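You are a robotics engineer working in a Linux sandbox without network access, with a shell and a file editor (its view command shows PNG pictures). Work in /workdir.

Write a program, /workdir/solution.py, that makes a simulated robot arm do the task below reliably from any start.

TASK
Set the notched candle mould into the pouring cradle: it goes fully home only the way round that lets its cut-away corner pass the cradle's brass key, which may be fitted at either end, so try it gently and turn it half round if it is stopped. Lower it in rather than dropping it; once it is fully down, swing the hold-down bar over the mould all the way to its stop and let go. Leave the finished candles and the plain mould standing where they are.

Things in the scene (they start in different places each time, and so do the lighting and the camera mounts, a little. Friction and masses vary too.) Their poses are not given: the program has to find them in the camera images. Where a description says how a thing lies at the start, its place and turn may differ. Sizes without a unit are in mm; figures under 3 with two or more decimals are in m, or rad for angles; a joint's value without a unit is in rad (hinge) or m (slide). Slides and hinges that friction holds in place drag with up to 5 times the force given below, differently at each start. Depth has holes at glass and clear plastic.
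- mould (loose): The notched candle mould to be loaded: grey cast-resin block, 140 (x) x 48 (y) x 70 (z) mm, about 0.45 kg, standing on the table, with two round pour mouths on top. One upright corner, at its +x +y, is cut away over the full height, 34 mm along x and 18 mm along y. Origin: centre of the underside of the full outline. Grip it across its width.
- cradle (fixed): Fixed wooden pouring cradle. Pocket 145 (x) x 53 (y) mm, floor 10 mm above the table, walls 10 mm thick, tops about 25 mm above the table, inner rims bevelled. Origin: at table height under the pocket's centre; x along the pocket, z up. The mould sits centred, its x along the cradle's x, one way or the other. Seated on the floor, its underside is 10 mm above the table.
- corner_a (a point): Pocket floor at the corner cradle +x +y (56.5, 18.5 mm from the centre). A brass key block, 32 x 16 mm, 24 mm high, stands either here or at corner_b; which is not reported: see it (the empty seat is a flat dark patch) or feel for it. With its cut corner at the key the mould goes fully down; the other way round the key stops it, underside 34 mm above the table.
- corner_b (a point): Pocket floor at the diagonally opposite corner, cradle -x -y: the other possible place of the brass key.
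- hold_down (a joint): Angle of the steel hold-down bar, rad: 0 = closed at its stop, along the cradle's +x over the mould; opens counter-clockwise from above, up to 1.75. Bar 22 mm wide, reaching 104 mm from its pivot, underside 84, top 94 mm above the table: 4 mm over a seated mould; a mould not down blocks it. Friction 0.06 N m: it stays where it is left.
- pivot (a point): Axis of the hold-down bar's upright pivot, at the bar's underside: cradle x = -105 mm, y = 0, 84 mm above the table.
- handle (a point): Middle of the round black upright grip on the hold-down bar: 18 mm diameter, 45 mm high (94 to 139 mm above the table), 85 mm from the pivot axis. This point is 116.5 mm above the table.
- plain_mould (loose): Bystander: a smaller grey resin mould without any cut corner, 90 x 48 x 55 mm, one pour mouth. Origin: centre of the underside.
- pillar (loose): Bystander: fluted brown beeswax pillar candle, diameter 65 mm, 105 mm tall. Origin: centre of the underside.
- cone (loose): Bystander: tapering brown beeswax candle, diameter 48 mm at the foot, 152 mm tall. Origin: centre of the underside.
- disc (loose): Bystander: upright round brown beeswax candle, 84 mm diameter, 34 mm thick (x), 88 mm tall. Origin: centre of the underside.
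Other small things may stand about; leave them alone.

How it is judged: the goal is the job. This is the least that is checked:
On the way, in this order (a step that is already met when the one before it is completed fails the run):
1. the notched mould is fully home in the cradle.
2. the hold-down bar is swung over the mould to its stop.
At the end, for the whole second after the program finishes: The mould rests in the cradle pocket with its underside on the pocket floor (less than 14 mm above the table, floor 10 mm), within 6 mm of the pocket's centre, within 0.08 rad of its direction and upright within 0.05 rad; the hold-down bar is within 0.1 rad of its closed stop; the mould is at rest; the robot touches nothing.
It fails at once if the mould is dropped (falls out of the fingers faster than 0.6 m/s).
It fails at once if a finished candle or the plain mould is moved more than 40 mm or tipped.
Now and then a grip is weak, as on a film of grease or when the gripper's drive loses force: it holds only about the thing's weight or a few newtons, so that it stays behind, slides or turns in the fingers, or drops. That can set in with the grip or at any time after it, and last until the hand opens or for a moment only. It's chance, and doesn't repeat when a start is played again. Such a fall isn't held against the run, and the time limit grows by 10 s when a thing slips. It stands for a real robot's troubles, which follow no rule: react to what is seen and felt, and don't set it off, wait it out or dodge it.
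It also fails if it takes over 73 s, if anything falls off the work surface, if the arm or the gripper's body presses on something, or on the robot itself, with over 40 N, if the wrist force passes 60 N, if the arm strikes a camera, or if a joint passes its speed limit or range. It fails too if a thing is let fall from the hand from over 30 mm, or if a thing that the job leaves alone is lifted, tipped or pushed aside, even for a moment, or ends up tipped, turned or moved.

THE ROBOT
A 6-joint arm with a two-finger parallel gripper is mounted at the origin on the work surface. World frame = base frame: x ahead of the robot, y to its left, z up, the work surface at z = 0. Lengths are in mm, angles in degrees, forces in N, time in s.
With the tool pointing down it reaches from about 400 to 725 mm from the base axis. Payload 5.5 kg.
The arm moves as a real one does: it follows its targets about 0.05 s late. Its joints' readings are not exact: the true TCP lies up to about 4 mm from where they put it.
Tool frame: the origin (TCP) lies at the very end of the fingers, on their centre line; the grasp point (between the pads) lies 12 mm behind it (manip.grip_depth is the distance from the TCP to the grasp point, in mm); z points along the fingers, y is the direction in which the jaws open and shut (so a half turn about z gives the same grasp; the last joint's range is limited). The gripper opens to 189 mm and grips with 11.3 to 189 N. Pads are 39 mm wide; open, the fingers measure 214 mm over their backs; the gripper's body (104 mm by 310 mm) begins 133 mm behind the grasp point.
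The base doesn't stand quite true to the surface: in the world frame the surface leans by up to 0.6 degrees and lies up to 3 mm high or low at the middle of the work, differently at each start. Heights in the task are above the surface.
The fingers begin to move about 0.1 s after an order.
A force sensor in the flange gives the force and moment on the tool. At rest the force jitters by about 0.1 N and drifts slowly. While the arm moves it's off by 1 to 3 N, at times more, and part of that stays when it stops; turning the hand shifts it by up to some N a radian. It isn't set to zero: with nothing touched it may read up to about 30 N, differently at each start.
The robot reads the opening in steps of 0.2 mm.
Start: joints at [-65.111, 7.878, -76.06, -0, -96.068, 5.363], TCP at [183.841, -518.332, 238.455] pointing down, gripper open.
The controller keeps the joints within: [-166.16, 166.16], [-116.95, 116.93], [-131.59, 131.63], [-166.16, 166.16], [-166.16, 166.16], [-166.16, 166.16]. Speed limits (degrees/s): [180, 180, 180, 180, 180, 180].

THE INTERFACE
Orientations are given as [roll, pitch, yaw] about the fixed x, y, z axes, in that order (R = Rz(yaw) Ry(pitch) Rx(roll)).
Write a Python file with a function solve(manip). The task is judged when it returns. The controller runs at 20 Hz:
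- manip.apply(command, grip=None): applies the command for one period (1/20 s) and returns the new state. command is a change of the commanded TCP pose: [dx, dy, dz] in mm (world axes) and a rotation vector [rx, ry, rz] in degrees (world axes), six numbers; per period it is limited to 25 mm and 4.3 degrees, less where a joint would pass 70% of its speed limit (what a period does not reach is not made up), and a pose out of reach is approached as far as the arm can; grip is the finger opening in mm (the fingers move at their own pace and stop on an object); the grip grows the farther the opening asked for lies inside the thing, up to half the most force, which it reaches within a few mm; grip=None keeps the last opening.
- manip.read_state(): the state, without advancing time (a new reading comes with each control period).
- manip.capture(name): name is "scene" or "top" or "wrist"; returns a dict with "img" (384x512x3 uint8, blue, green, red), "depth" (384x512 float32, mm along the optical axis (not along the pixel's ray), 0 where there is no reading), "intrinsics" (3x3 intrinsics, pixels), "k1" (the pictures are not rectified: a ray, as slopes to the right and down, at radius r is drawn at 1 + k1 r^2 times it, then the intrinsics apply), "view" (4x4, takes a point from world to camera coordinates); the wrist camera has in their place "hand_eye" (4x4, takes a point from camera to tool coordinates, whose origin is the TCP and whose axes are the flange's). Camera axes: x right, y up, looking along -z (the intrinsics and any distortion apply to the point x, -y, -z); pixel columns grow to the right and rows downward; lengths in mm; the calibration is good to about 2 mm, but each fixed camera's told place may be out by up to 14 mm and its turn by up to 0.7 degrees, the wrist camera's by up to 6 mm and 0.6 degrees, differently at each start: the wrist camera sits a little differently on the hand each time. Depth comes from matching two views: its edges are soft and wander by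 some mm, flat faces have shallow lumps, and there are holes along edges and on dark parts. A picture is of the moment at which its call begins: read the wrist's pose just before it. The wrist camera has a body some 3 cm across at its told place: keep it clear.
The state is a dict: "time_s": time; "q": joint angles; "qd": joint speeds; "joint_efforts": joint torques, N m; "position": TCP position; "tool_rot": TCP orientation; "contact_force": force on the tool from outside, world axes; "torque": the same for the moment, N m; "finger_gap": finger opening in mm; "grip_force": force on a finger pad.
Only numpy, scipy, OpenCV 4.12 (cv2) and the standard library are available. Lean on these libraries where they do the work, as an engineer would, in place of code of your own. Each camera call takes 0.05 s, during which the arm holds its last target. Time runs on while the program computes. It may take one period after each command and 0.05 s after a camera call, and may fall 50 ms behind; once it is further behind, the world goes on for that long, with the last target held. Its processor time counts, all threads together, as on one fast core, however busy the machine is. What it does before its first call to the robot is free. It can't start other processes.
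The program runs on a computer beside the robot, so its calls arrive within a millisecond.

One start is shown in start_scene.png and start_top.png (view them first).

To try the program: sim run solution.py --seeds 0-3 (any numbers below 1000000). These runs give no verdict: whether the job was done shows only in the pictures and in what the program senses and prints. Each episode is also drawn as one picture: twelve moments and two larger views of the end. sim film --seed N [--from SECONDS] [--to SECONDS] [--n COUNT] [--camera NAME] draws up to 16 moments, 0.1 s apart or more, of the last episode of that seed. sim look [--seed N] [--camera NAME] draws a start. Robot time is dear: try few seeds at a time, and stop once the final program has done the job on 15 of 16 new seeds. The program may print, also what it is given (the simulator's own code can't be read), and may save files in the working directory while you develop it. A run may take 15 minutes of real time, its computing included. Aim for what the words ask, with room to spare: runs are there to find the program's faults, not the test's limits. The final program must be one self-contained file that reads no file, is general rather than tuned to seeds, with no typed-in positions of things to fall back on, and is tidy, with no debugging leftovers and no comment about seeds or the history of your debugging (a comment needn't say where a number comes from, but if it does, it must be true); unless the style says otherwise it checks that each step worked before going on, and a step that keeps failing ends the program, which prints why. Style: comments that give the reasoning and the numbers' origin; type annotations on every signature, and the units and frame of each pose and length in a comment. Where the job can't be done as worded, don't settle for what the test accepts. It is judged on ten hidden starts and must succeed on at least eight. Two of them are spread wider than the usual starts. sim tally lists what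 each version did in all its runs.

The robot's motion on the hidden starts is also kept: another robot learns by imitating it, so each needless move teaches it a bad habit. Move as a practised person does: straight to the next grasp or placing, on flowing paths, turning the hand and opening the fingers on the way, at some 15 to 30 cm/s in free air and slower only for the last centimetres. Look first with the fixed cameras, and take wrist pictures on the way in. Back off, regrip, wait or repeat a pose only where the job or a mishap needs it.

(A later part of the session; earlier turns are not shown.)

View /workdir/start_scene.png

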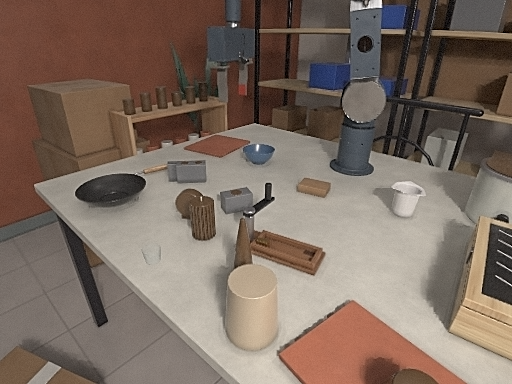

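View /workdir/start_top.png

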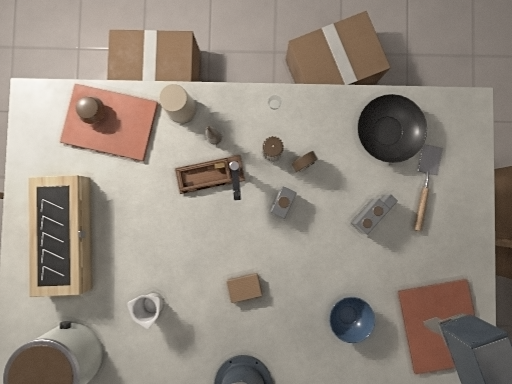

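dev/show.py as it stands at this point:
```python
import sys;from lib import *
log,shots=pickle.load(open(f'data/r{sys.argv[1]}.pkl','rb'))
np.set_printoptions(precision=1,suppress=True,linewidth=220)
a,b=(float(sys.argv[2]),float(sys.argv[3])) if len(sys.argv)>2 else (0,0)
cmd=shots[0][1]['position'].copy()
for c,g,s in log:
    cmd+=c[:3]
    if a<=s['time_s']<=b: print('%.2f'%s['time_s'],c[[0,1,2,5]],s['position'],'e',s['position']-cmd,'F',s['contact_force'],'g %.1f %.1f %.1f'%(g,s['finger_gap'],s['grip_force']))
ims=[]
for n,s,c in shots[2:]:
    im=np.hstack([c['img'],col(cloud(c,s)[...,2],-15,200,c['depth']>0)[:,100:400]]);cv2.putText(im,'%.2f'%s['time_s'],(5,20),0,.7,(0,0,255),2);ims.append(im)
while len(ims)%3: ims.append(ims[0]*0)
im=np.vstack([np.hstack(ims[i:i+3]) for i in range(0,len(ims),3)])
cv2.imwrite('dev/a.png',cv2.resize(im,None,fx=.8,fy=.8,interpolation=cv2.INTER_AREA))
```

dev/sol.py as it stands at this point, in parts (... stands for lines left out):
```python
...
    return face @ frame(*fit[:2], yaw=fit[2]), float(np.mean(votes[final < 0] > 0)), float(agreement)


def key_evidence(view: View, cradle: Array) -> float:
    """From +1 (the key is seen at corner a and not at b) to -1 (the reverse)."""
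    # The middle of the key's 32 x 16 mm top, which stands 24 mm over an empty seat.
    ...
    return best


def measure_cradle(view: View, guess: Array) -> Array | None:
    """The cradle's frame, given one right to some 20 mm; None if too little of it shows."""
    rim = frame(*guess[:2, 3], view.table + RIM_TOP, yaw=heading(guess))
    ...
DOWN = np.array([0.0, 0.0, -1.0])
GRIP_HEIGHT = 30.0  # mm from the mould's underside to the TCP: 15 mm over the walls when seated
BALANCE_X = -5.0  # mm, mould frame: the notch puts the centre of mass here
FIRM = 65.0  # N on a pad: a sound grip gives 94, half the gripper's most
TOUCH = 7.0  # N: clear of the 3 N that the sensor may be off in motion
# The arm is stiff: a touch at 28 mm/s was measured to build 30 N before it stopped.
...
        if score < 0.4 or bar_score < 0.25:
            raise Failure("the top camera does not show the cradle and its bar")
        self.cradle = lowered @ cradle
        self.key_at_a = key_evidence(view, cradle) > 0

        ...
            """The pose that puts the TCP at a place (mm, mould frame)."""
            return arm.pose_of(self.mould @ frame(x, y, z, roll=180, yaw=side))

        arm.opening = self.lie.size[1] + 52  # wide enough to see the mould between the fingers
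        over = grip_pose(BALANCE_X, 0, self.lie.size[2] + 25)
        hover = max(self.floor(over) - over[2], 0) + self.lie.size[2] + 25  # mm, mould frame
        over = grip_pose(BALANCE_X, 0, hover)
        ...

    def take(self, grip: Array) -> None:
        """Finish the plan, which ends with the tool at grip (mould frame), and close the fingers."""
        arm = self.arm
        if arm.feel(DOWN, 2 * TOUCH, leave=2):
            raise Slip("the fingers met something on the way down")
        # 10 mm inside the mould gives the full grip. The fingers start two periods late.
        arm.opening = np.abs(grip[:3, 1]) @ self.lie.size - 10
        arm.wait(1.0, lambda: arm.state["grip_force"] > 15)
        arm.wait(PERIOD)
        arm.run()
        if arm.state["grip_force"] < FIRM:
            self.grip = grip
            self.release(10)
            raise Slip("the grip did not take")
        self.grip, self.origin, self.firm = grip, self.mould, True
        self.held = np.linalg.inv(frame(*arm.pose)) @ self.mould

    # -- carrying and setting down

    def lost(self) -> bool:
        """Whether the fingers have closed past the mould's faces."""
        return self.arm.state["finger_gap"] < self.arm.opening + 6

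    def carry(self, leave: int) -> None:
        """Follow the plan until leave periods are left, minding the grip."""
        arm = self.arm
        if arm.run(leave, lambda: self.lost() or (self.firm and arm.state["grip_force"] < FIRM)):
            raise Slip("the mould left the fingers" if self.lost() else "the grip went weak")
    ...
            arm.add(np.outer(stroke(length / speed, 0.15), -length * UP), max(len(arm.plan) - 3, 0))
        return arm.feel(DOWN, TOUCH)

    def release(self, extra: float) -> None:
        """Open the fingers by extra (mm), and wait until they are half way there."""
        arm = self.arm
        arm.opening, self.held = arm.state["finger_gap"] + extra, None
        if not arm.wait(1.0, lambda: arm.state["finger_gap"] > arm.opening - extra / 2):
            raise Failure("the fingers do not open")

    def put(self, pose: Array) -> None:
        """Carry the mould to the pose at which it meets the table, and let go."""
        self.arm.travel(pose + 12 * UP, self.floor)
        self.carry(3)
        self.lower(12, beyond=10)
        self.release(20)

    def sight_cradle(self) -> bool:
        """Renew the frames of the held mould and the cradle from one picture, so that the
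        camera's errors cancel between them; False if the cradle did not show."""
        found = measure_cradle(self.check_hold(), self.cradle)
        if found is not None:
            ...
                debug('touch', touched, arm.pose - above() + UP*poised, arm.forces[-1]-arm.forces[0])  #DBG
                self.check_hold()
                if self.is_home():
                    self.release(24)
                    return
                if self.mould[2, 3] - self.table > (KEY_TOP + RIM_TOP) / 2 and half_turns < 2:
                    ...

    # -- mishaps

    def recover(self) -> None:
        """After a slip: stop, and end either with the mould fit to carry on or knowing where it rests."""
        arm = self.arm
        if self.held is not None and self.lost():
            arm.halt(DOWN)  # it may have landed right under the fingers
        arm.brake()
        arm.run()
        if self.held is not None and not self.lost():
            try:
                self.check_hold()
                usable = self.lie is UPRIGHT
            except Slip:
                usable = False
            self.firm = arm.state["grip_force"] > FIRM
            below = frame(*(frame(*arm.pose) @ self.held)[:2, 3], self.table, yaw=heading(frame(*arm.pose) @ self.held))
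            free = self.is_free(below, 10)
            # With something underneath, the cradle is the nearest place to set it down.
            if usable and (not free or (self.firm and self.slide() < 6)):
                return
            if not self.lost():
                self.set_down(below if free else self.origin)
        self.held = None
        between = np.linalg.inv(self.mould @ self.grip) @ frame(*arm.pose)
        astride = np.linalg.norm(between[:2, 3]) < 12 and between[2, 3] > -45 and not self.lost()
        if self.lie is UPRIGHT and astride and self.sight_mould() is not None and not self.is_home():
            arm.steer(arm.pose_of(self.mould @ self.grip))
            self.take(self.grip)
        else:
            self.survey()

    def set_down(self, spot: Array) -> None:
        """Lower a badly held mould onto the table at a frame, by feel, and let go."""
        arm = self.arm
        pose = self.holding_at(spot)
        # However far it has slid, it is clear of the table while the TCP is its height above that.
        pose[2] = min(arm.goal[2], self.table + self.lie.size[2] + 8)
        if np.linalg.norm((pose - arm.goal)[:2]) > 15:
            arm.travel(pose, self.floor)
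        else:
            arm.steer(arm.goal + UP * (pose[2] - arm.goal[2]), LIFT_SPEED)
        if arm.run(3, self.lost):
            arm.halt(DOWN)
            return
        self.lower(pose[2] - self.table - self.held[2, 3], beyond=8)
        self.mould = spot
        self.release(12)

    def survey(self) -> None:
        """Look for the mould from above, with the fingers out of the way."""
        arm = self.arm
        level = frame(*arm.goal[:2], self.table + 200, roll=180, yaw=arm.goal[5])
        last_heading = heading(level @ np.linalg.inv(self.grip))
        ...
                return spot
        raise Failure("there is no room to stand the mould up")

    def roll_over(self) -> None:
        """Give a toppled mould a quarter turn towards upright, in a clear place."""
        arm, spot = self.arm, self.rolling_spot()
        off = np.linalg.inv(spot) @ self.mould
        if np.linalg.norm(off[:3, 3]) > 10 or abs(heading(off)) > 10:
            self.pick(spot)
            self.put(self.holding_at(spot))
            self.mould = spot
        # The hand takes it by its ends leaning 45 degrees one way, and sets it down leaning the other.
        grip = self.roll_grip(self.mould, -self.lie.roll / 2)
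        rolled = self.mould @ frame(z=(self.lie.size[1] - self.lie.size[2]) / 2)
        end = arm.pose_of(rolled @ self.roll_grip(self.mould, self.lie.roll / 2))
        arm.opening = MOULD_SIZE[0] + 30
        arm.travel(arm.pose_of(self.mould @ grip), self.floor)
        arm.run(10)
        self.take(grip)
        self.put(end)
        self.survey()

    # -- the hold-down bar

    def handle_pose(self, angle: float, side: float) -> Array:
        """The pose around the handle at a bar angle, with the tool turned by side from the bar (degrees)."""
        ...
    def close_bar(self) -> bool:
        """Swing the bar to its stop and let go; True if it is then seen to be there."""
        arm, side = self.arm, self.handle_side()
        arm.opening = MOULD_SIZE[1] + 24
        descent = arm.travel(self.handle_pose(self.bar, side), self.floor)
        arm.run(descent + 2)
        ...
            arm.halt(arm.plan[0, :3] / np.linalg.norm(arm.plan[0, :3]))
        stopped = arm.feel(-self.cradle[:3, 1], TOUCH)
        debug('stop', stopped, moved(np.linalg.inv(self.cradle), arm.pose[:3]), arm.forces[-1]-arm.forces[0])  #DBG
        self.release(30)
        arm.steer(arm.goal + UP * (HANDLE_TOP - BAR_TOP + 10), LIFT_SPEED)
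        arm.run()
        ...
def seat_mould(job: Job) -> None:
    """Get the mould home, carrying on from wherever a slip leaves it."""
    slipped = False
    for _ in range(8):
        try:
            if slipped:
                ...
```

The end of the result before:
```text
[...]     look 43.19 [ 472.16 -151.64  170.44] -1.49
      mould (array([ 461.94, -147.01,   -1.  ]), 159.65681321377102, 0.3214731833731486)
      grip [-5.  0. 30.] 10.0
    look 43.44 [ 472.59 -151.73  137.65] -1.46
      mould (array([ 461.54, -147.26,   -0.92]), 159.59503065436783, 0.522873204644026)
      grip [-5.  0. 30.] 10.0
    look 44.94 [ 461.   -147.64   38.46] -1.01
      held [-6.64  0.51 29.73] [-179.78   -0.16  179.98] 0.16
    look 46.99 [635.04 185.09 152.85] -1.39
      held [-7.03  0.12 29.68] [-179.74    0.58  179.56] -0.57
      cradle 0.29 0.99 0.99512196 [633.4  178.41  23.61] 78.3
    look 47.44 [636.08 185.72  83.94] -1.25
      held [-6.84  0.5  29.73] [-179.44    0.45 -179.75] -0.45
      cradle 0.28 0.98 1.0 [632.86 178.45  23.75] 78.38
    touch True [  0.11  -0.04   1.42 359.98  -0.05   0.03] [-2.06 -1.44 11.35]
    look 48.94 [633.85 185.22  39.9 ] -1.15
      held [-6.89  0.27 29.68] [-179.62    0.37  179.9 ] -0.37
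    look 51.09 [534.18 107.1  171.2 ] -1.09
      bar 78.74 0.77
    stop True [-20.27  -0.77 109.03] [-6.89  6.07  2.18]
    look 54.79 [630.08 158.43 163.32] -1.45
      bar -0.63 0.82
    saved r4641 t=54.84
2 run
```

```bash
cd /workdir; sim film --seed 13 --from 5.3 --to 6.4 --n 12 --camera scene;  sim film --seed 13 --from 10 --to 24 --n 16 --camera scene; python3 - <<'E'
import pickle,numpy as np
np.set_printoptions(precision=1,suppress=True,linewidth=220)
for n in (4641,52739):
    log,shots=pickle.load(open(f'data/r{n}.pkl','rb'))
    F=np.array([s['contact_force'] for c,g,s in log]);q=np.array([s['q'] for c,g,s in log])
    print(q.min(0),q.max(0))
    for i in range(8,len(F)):
        d=F[i]-np.median(F[i-8:i],0)
        if np.linalg.norm(d)>14: print(round(log[i][2]['time_s'],2),log[i][2]['position'],d,log[i][1],log[i][2]['finger_gap'])
E
python3 dev/show.py 4641
```

View /workdir/dev/a.png

```text
picture: /workdir/pics/part_1_13.png
picture: /workdir/pics/part_2_13.png
[ -65.1  -19.6 -124.3  -33.5  -98.4 -144.8] [ 21.   27.2 -64.8  37.7 -69.7 138.3]
4.58 [464.5  -8.2  50.8] [  2.5  -0.6 -14. ] 38.00000000000002 47.7
9.96 [375.3  -4.5  18. ] [-4.1 14.4 -0.1] 60.0 71.55
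21.11 [ 456.8 -148.5   39.8] [ 1.5 -8.7 32.7] 130.0 139.725
21.16 [ 456.8 -148.4   39.8] [-2.3 -6.3 33.5] 130.0 139.725
21.21 [ 456.8 -148.4   39.8] [-1.5 -5.  33.1] 159.725 139.725
21.26 [ 456.8 -148.4   39.8] [-1.4 -4.7 32.6] 159.725 139.725
21.36 [ 456.8 -148.5   39.7] [  0.7   4.  -14. ] 159.725 154.79999999999998
21.41 [ 456.8 -148.5   39.6] [ -0.6   4.3 -14.4] 159.725 157.95000000000002
21.46 [ 456.8 -148.5   39.7] [  0.2   3.8 -14.8] 159.725 159.075
21.51 [ 456.9 -148.6   39.9] [  1.7   2.3 -16.8] 159.725 159.525
[ -65.1  -19.2 -116.8  -33.4  -96.4 -141.1] [ 34.   26.6 -64.9  37.7 -69.2  86.3]
4.98 [651.4  -3.8  51.1] [  1.4   1.5 -14.7] 38.00000000000002 47.7
10.58 [477.  259.9  33.3] [-14.7   3.8   3.3] 38.00000000000002 49.49999999999999
18.38 [ 456.8 -148.6   38.2] [-12.7   4.2   8.7] 130.00000000000003 139.725
18.63 [ 457.  -148.8   39. ] [  1.9  -0.5 -14.5] 130.00000000000003 139.725
18.68 [ 456.2 -147.9   42.4] [  1.7  -0.5 -14. ] 130.00000000000003 139.725
18.73 [ 454.7 -146.2   47.6] [  0.5   2.  -14.7] 130.00000000000003 139.725
27.78 [ 459.9 -149.7   26.9] [15.6 -1.7  6.1] 130.0 139.725
```

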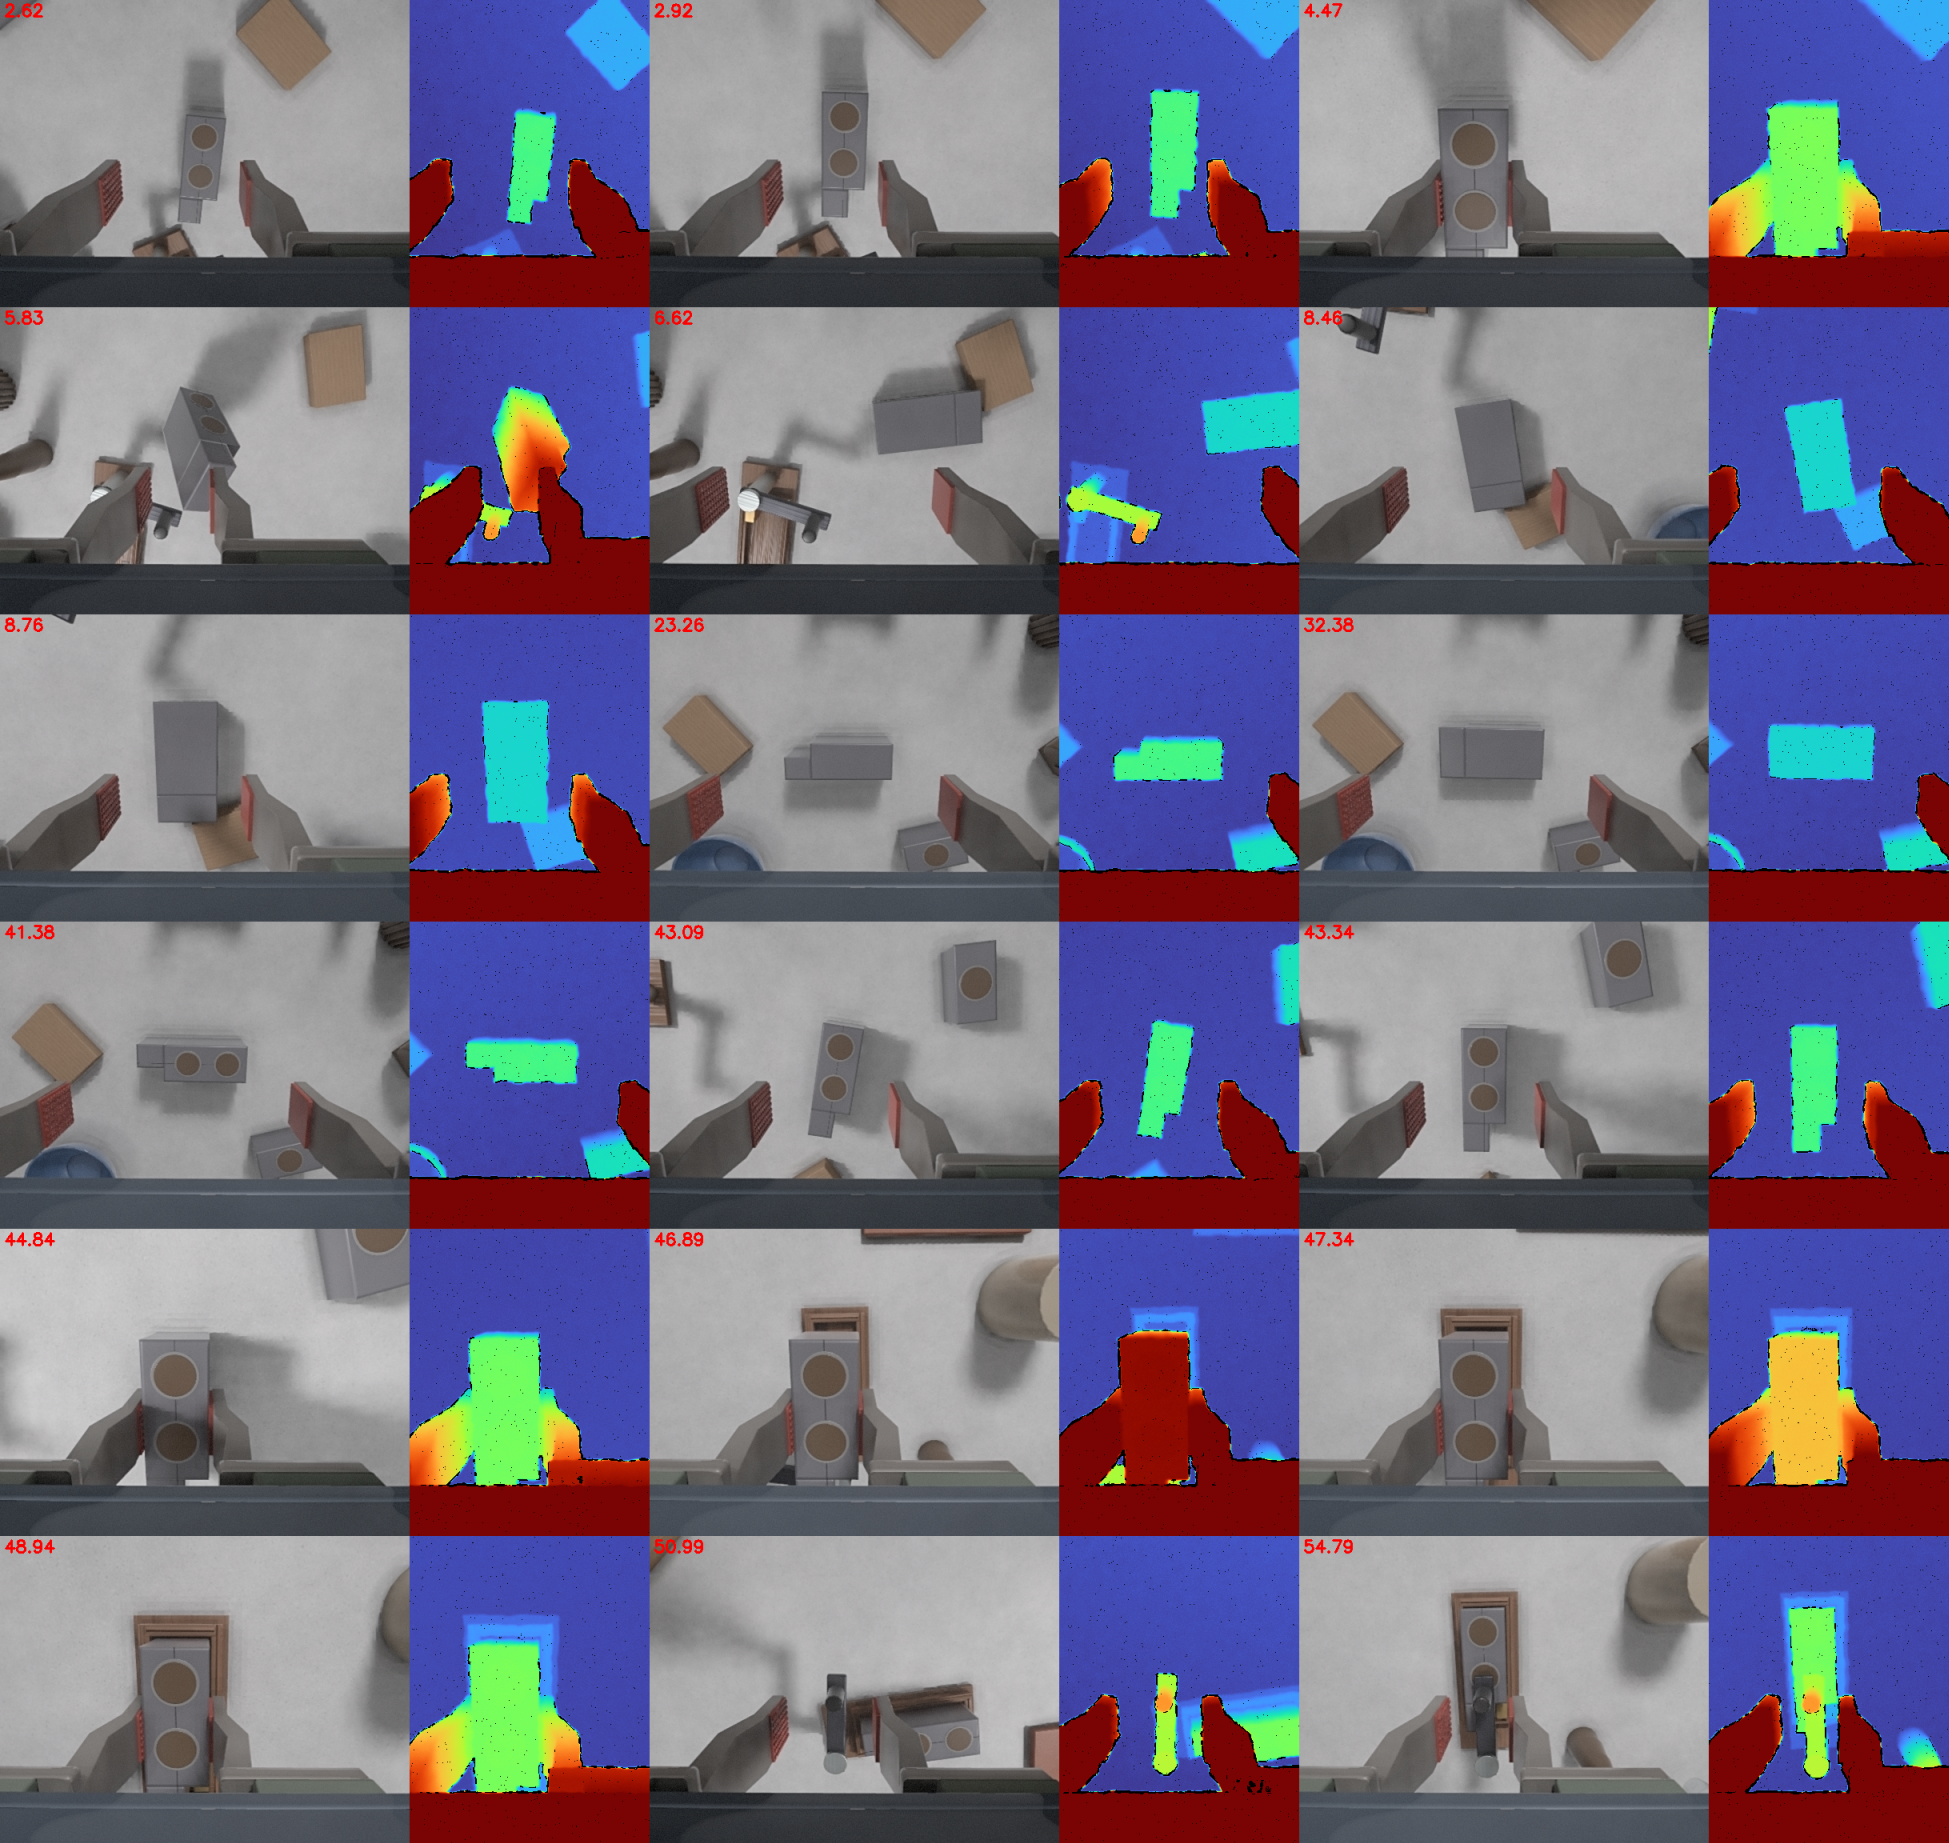

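```bash
cd /workdir; python3 - <<'E'
s=open('dev/sol.py').read()
def rep(a,b):
    global s
    assert s.count(a)==1,(s.count(a),a)
    s=s.replace(a,b)
rep('''        arm.opening = self.lie.size[1] + 52  # wide enough to see the mould between the fingers
''','''        if arm.pose[2] > self.table + TALLEST:
            arm.opening = self.lie.size[1] + 52  # wide enough to see the mould between the fingers
''')
rep('''        arm = self.arm
        if arm.feel(DOWN, 2 * TOUCH, leave=2):''','''        arm, self.grip = self.arm, grip
        if arm.feel(DOWN, 2 * TOUCH, leave=2):''')
rep("arm.opening = np.abs(grip[:3, 1]) @ self.lie.size - 10","arm.opening = self.width() - 10")
rep('''            self.grip = grip
            self.release(10)
            raise Slip("the grip did not take")
        self.grip, self.origin, self.firm = grip, self.mould, True
''','''            raise Slip("the grip did not take")
        self.origin, self.firm = self.mould, True
''')
rep('''    def lost(self) -> bool:
        """Whether the fingers have closed past the mould's faces."""
        return self.arm.state["finger_gap"] < self.arm.opening + 6
''','''    def width(self) -> float:
        """The mould's size (mm) between the jaws, for the last grip."""
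        return float(np.abs(self.grip[:3, 1]) @ self.lie.size)

    def lost(self) -> bool:
        """Whether the fingers have closed past the mould's faces."""
        return self.arm.state["finger_gap"] < self.width() - 4
''')
rep('''    def release(self, extra: float) -> None:
        """Open the fingers by extra (mm), and wait until they are half way there."""
        arm = self.arm
        arm.opening, self.held = arm.state["finger_gap"] + extra, None
        if not arm.wait(1.0, lambda: arm.state["finger_gap"] > arm.opening - extra / 2):
''','''    def release(self, opening: float) -> None:
        """Open the fingers to an opening (mm), and wait until they are half way there."""
        arm = self.arm
        enough = min((arm.state["finger_gap"] + opening) / 2, opening - 2)
        arm.opening, self.held = opening, None
        if not arm.wait(1.0, lambda: arm.state["finger_gap"] > enough):
''')
rep('''        self.arm.travel(pose + 12 * UP, self.floor)
        self.carry(3)
        self.lower(12, beyond=10)
        self.release(20)
''','''        self.arm.travel(pose + 14 * UP, self.floor)
        self.carry(3)
        self.lower(9, beyond=12)  # a long creep: with the hand leaning, heights are out by up to 5 mm
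        self.release(self.width() + 20)
''')
rep("self.release(24)","self.release(RELEASED)")
rep("self.release(30)","self.release(50.0)")
rep("arm.opening = MOULD_SIZE[1] + 24","arm.opening = RELEASED")
rep("FIRM = 65.0","RELEASED = MOULD_SIZE[1] + 24  # mm of opening: the arm strays 5 mm sideways as it starts to rise\nFIRM = 65.0")
a=s.index("    def recover(");b=s.index("    def survey(")
s=s[:a]+'''    def recover(self) -> None:
        """After a slip: stop, and end with the mould either fit to carry on or found at rest."""
        arm = self.arm
        if self.lost():
            arm.halt(DOWN)  # it may have landed right under the fingers
        arm.brake()
        arm.run()
        if self.held is not None and not self.lost() and self.keep_or_set_down():
            return
        self.release(self.width() + 12)
        if self.lie is not UPRIGHT or self.sight_mould() is None:
            self.survey()
            return
        x, y, z = moved(np.linalg.inv(self.mould), arm.pose[:3])
        if not self.is_home() and abs(x) < 40 and abs(y) < 6 and z < MOULD_SIZE[2] + 5:
            # It stands between the fingers, so there is no need to back off.
            arm.steer(arm.pose_of(self.mould @ self.grip))
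            self.take(self.grip)

    def keep_or_set_down(self) -> bool:
        """With the mould still in the fingers after a slip: True if it is best carried on;
        otherwise it is lowered, by feel, until it stands."""
        arm = self.arm
        try:
            self.check_hold()
            usable = self.lie is UPRIGHT
        except Slip:
            usable = False
        if self.lost() or (usable and self.is_home()):
            return False
        self.firm = arm.state["grip_force"] > FIRM
        hanging = frame(*arm.pose) @ self.held
        below = frame(*hanging[:2, 3], self.table, yaw=heading(hanging))
        free, low = self.is_free(below, 10), hanging[2, 3] < self.table + KEY_TOP + 3
        # A sound grip goes on unless it has slid and can be renewed right here. A weak one goes
        # on only from above other things, where the cradle is the nearest place to set it down.
        if usable and ((self.slide() < 6 or not free) if self.firm else not (free or low)):
            return True
        pose = arm.goal if free or low else self.holding_at(self.origin)
        # However far it has slid, it is clear of the table while the TCP is its height above that.
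        pose[2] = min(arm.goal[2], self.table + self.lie.size[2] + 8)
        arm.travel(pose, self.floor)
        if arm.run(3, self.lost):
            arm.halt(DOWN)
        else:
            self.lower(pose[2] - self.table - self.held[2, 3])
        self.mould = levelled(frame(*arm.pose) @ self.held)
        return False

'''+s[b:]
a=s.index("    def roll_over(");b=s.index("    # -- the hold-down bar")
s=s[:a]+'''    def roll_over(self) -> None:
        """One step in standing a toppled mould up: take it to a clear place or, once it is
        there, give it a quarter turn."""
        arm, spot = self.arm, self.rolling_spot()
        off = np.linalg.inv(spot) @ self.mould
        if np.linalg.norm(off[:3, 3]) > 12 or abs(heading(off)) > 10:
            self.pick(spot)
            self.put(self.holding_at(spot))
        else:
            # The hand takes it by its ends leaning 45 degrees one way, and sets it down leaning the other.
            grip = self.roll_grip(self.mould, -self.lie.roll / 2)
            raised = self.mould @ frame(z=(self.lie.size[1] - self.lie.size[2]) / 2)
            end = arm.pose_of(raised @ self.roll_grip(self.mould, self.lie.roll / 2))
            arm.opening = MOULD_SIZE[0] + 30
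            arm.travel(arm.pose_of(self.mould @ grip), self.floor)
            arm.run(10)
            self.take(grip)
            self.put(end)
        self.survey()

'''+s[b:]
rep("for _ in range(8):","for _ in range(10):")
open('dev/sol.py','w').write(s)
E
cat > dev/inj2.py <<'E'


def _solve(p, _solve0=_solve):
    q=int(p.capture('top')['img'][::7,::7].astype(int).sum()); p.shots.pop()
    import os
    d='/workdir/data/claim'; os.makedirs(d,exist_ok=True)
    for k,mode in enumerate(MODES):
        try: os.mkdir(f'{d}/{k}'); break
        except FileExistsError: pass
    print('MODE',mode)
    g=globals()
    if mode[0]=='key':
        ke=key_evidence; g['key_evidence']=lambda *a:-ke(*a)
    if mode[0]=='bias':
        mc=measure_cradle
        def f(v,gu):
            r=mc(v,gu); return None if r is None else r@frame(*mode[1:])
        g['measure_cradle']=f
    if mode[0]=='unseen':
        mc=measure_cradle; n=[0]
        def f(v,gu):
            n[0]+=1; return None if n[0]<3 else mc(v,gu)
        g['measure_cradle']=f
    if mode[0]=='weak':
        _,delay,dur,val=mode
        ap=p.apply; st={'t0':None,'done':False}
        def apply(c,grip=None):
            s=p.read_state()
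            if st['t0'] is None and s['grip_force']>50: st['t0']=s['time_s']
            if st['t0'] is not None:
                if grip>45: st['done']=True
                if not st['done'] and delay<s['time_s']-st['t0']<delay+dur: grip=val if s['finger_gap']<48.5 and not st.get('out') else grip
                if s['finger_gap']<47.6+0 and s['grip_force']<0.1 and s['time_s']-st['t0']>delay: st['out']=True
            return ap(c,grip)
        p.apply=apply
    _solve0(p)
E
rm -rf data/claim; (cat dev/sol.py dev/tail.py dev/inj2.py; echo "MODES=[('key',),('bias',0,5),('unseen',),('bias',-5.5,0)]") > dev/run.py; sim run dev/run.py --seeds 16-19 | grep -v -E "drawn|  look| held|grip \[|  mould"
```

```text
seed 16: ran (18.34 s, 0.14 s of it while the program computed)
  peaks (forces smoothed over 0.04 s; joint_speed as a share of its limit): {'wrist_N': 12.34, 'joint_speed': 0.47}
  printed:
    MODE ('unseen',)
    top [589.69 -87.85   0.  ] -91.01 [583.65 214.54   0.  ] 83.21 86.5 False [2.44 1.78 3.  ]
      cradle 0.52 0.98 1.0 [585.12 213.62  25.16] 82.55
      cradle 0.4 0.99 0.99512196 [587.13 214.64  25.1 ] 82.11
      cradle 0.42 0.98 0.99512196 [586.57 214.64  25.08] 82.47
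    touch True [ 0.08 -0.06  0.48 -0.   -0.02 -0.02] [-2.93  0.44 16.51]
      bar 91.48 0.76
    stop True [-20.29  -2.28 109.11] [-8.84  4.3   3.93]
      bar -0.34 0.8
    saved r52952 t=17.04
seed 17: ran (20.29 s, 0.14 s of it while the program computed)
  peaks (forces smoothed over 0.04 s; joint_speed as a share of its limit): {'wrist_N': 30.32, 'joint_speed': 0.55}
  printed:
    MODE ('bias', -5.5, 0)
    top [ 538.21 -103.89    0.  ] -165.13 [579.99 214.03   0.  ] 83.92 94.11 True [-4.66  1.7   3.67]
      cradle 0.35 0.98 1.0 [585.87 217.04  26.3 ] 82.45
      cradle 0.3 0.99 0.99512196 [586.78 217.77  26.37] 82.52
    touch True [ -0.01   0.21  13.65 359.99   0.    -0.03] [-4.07  0.83 19.36]
    stopped short of the pocket's floor: trying a little aside
      cradle 0.23 0.99 0.75609756 [586.42 217.96  26.38] 82.54
      cradle 0.13 0.99 0.1609756 [586.69 218.18  26.36] 82.54
    touch True [ 0.71  0.13 13.45  0.08 -0.01  0.  ] [-3.78  0.36 24.18]
    stopped short of the pocket's floor: trying a little aside
      cradle 0.23 0.99 0.9512195 [587.26 218.63  26.38] 81.79
      cradle 0.25 0.98 0.9804878 [586.7  217.89  26.38] 82.22
    touch True [ 0.64 -0.13 14.3   0.1  -0.01 -0.01] [-6.71 -4.69 34.21]
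    stopped short of the pocket's floor: trying a little aside
      cradle 0.26 0.99 0.96585363 [585.92 217.95  26.37] 82.85
      cradle 0.2 0.99 0.6878049 [586.42 217.86  26.35] 82.7
    touch True [ 0.59  0.36  1.07  0.08 -0.01  0.05] [-1.59 -3.93 11.44]
      bar 93.77 0.78
    stop True [-20.44  -1.23 109.02] [-8.31 -0.94  5.89]
      bar 0.14 0.79
    saved r36581 t=18.99
seed 18: ran (27.28 s, 0.33 s of it while the program computed)
  peaks (forces smoothed over 0.04 s; joint_speed as a share of its limit): {'wrist_N': 26.64, 'joint_speed': 0.54}
  printed:
    MODE ('bias', 0, 5)
    top [597.59 -73.85   0.  ] -176.63 [603.31 234.09   0.  ] 69.06 93.64 True [2.65 0.28 1.82]
      cradle 0.37 0.98 1.0 [603.41 238.32  27.22] 69.3
      cradle 0.28 0.98 0.95609754 [602.92 238.81  27.4 ] 70.01
    touch True [ 0.14  0.19 24.52  0.01  0.   -0.02] [-1.59  1.32 14.75]
    stopped at the key's height: turning the mould half round
      cradle 0.34 0.97 1.0 [603.14 236.88  27.32] 70.13
      cradle 0.31 0.98 0.99512196 [603.42 236.57  27.4 ] 69.88
    touch True [  0.35   0.12  24.24 359.93  -0.06   0.1 ] [-5.42 -0.83 32.1 ]
    stopped at the key's height: turning the mould half round
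      cradle 0.3 0.98 0.9756098 [602.8  238.89  27.37] 69.77
      cradle 0.27 0.97 0.99512196 [603.46 238.82  27.41] 69.62
    touch True [ 0.16 -0.12 14.52  0.02 -0.03  0.  ] [-3.69 -0.77 30.83]
    stopped short of the pocket's floor: trying a little aside
      cradle 0.27 0.98 0.99512196 [603.2  238.97  27.47] 69.95
      cradle 0.24 0.99 0.95609754 [603.94 239.23  27.48] 69.71
    touch True [ 1.62 -1.93 14.7   0.24 -0.16 -0.05] [-1.39 -4.4  25.67]
    stopped short of the pocket's floor: trying a little aside
      cradle 0.27 0.99 0.99512196 [603.12 239.08  27.44] 70.12
      cradle 0.26 0.98 0.99512196 [603.45 238.33  27.44] 69.49
    touch True [ 0.33 -0.15  0.87  0.03 -0.02  0.01] [-1.71 -3.58 10.22]
      bar 96.06 0.73
    stop True [-20.28  -6.06 109.38] [-6.31  7.37  3.47]
      bar -4.01 0.76
    saved r35598 t=25.98
seed 19: ran (19.19 s, 0.14 s of it while the program computed)
  peaks (forces smoothed over 0.04 s; joint_speed as a share of its limit): {'wrist_N': 20.12, 'joint_speed': 0.46}
  printed:
    MODE ('key',)
    top [ 420.82 -283.25   -0.  ] -4.57 [625.56 172.3    0.  ] 70.16 88.16 False [ 0.2   4.51 -0.77]
      cradle 0.38 0.99 1.0 [620.48 170.89  25.14] 69.25
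      cradle 0.41 0.98 1.0 [620.58 171.03  25.17] 68.76
    touch True [ 0.23  0.24 24.78  0.01  0.02 -0.01] [-1.76 -2.05 25.38]
    stopped at the key's height: turning the mould half round
      cradle 0.38 0.98 1.0 [622.3  168.74  25.15] 69.19
      cradle 0.38 0.99 0.9902439 [622.36 168.2   25.13] 68.88
    touch True [  0.23  -0.41   0.67 359.97  -0.04  -0.  ] [-0.68 -1.03  7.93]
      bar 87.1 0.77
    stop True [-19.63   0.33 108.78] [-6.42  7.59  2.65]
      bar 0.58 0.77
    saved r446 t=17.89
4 run
```

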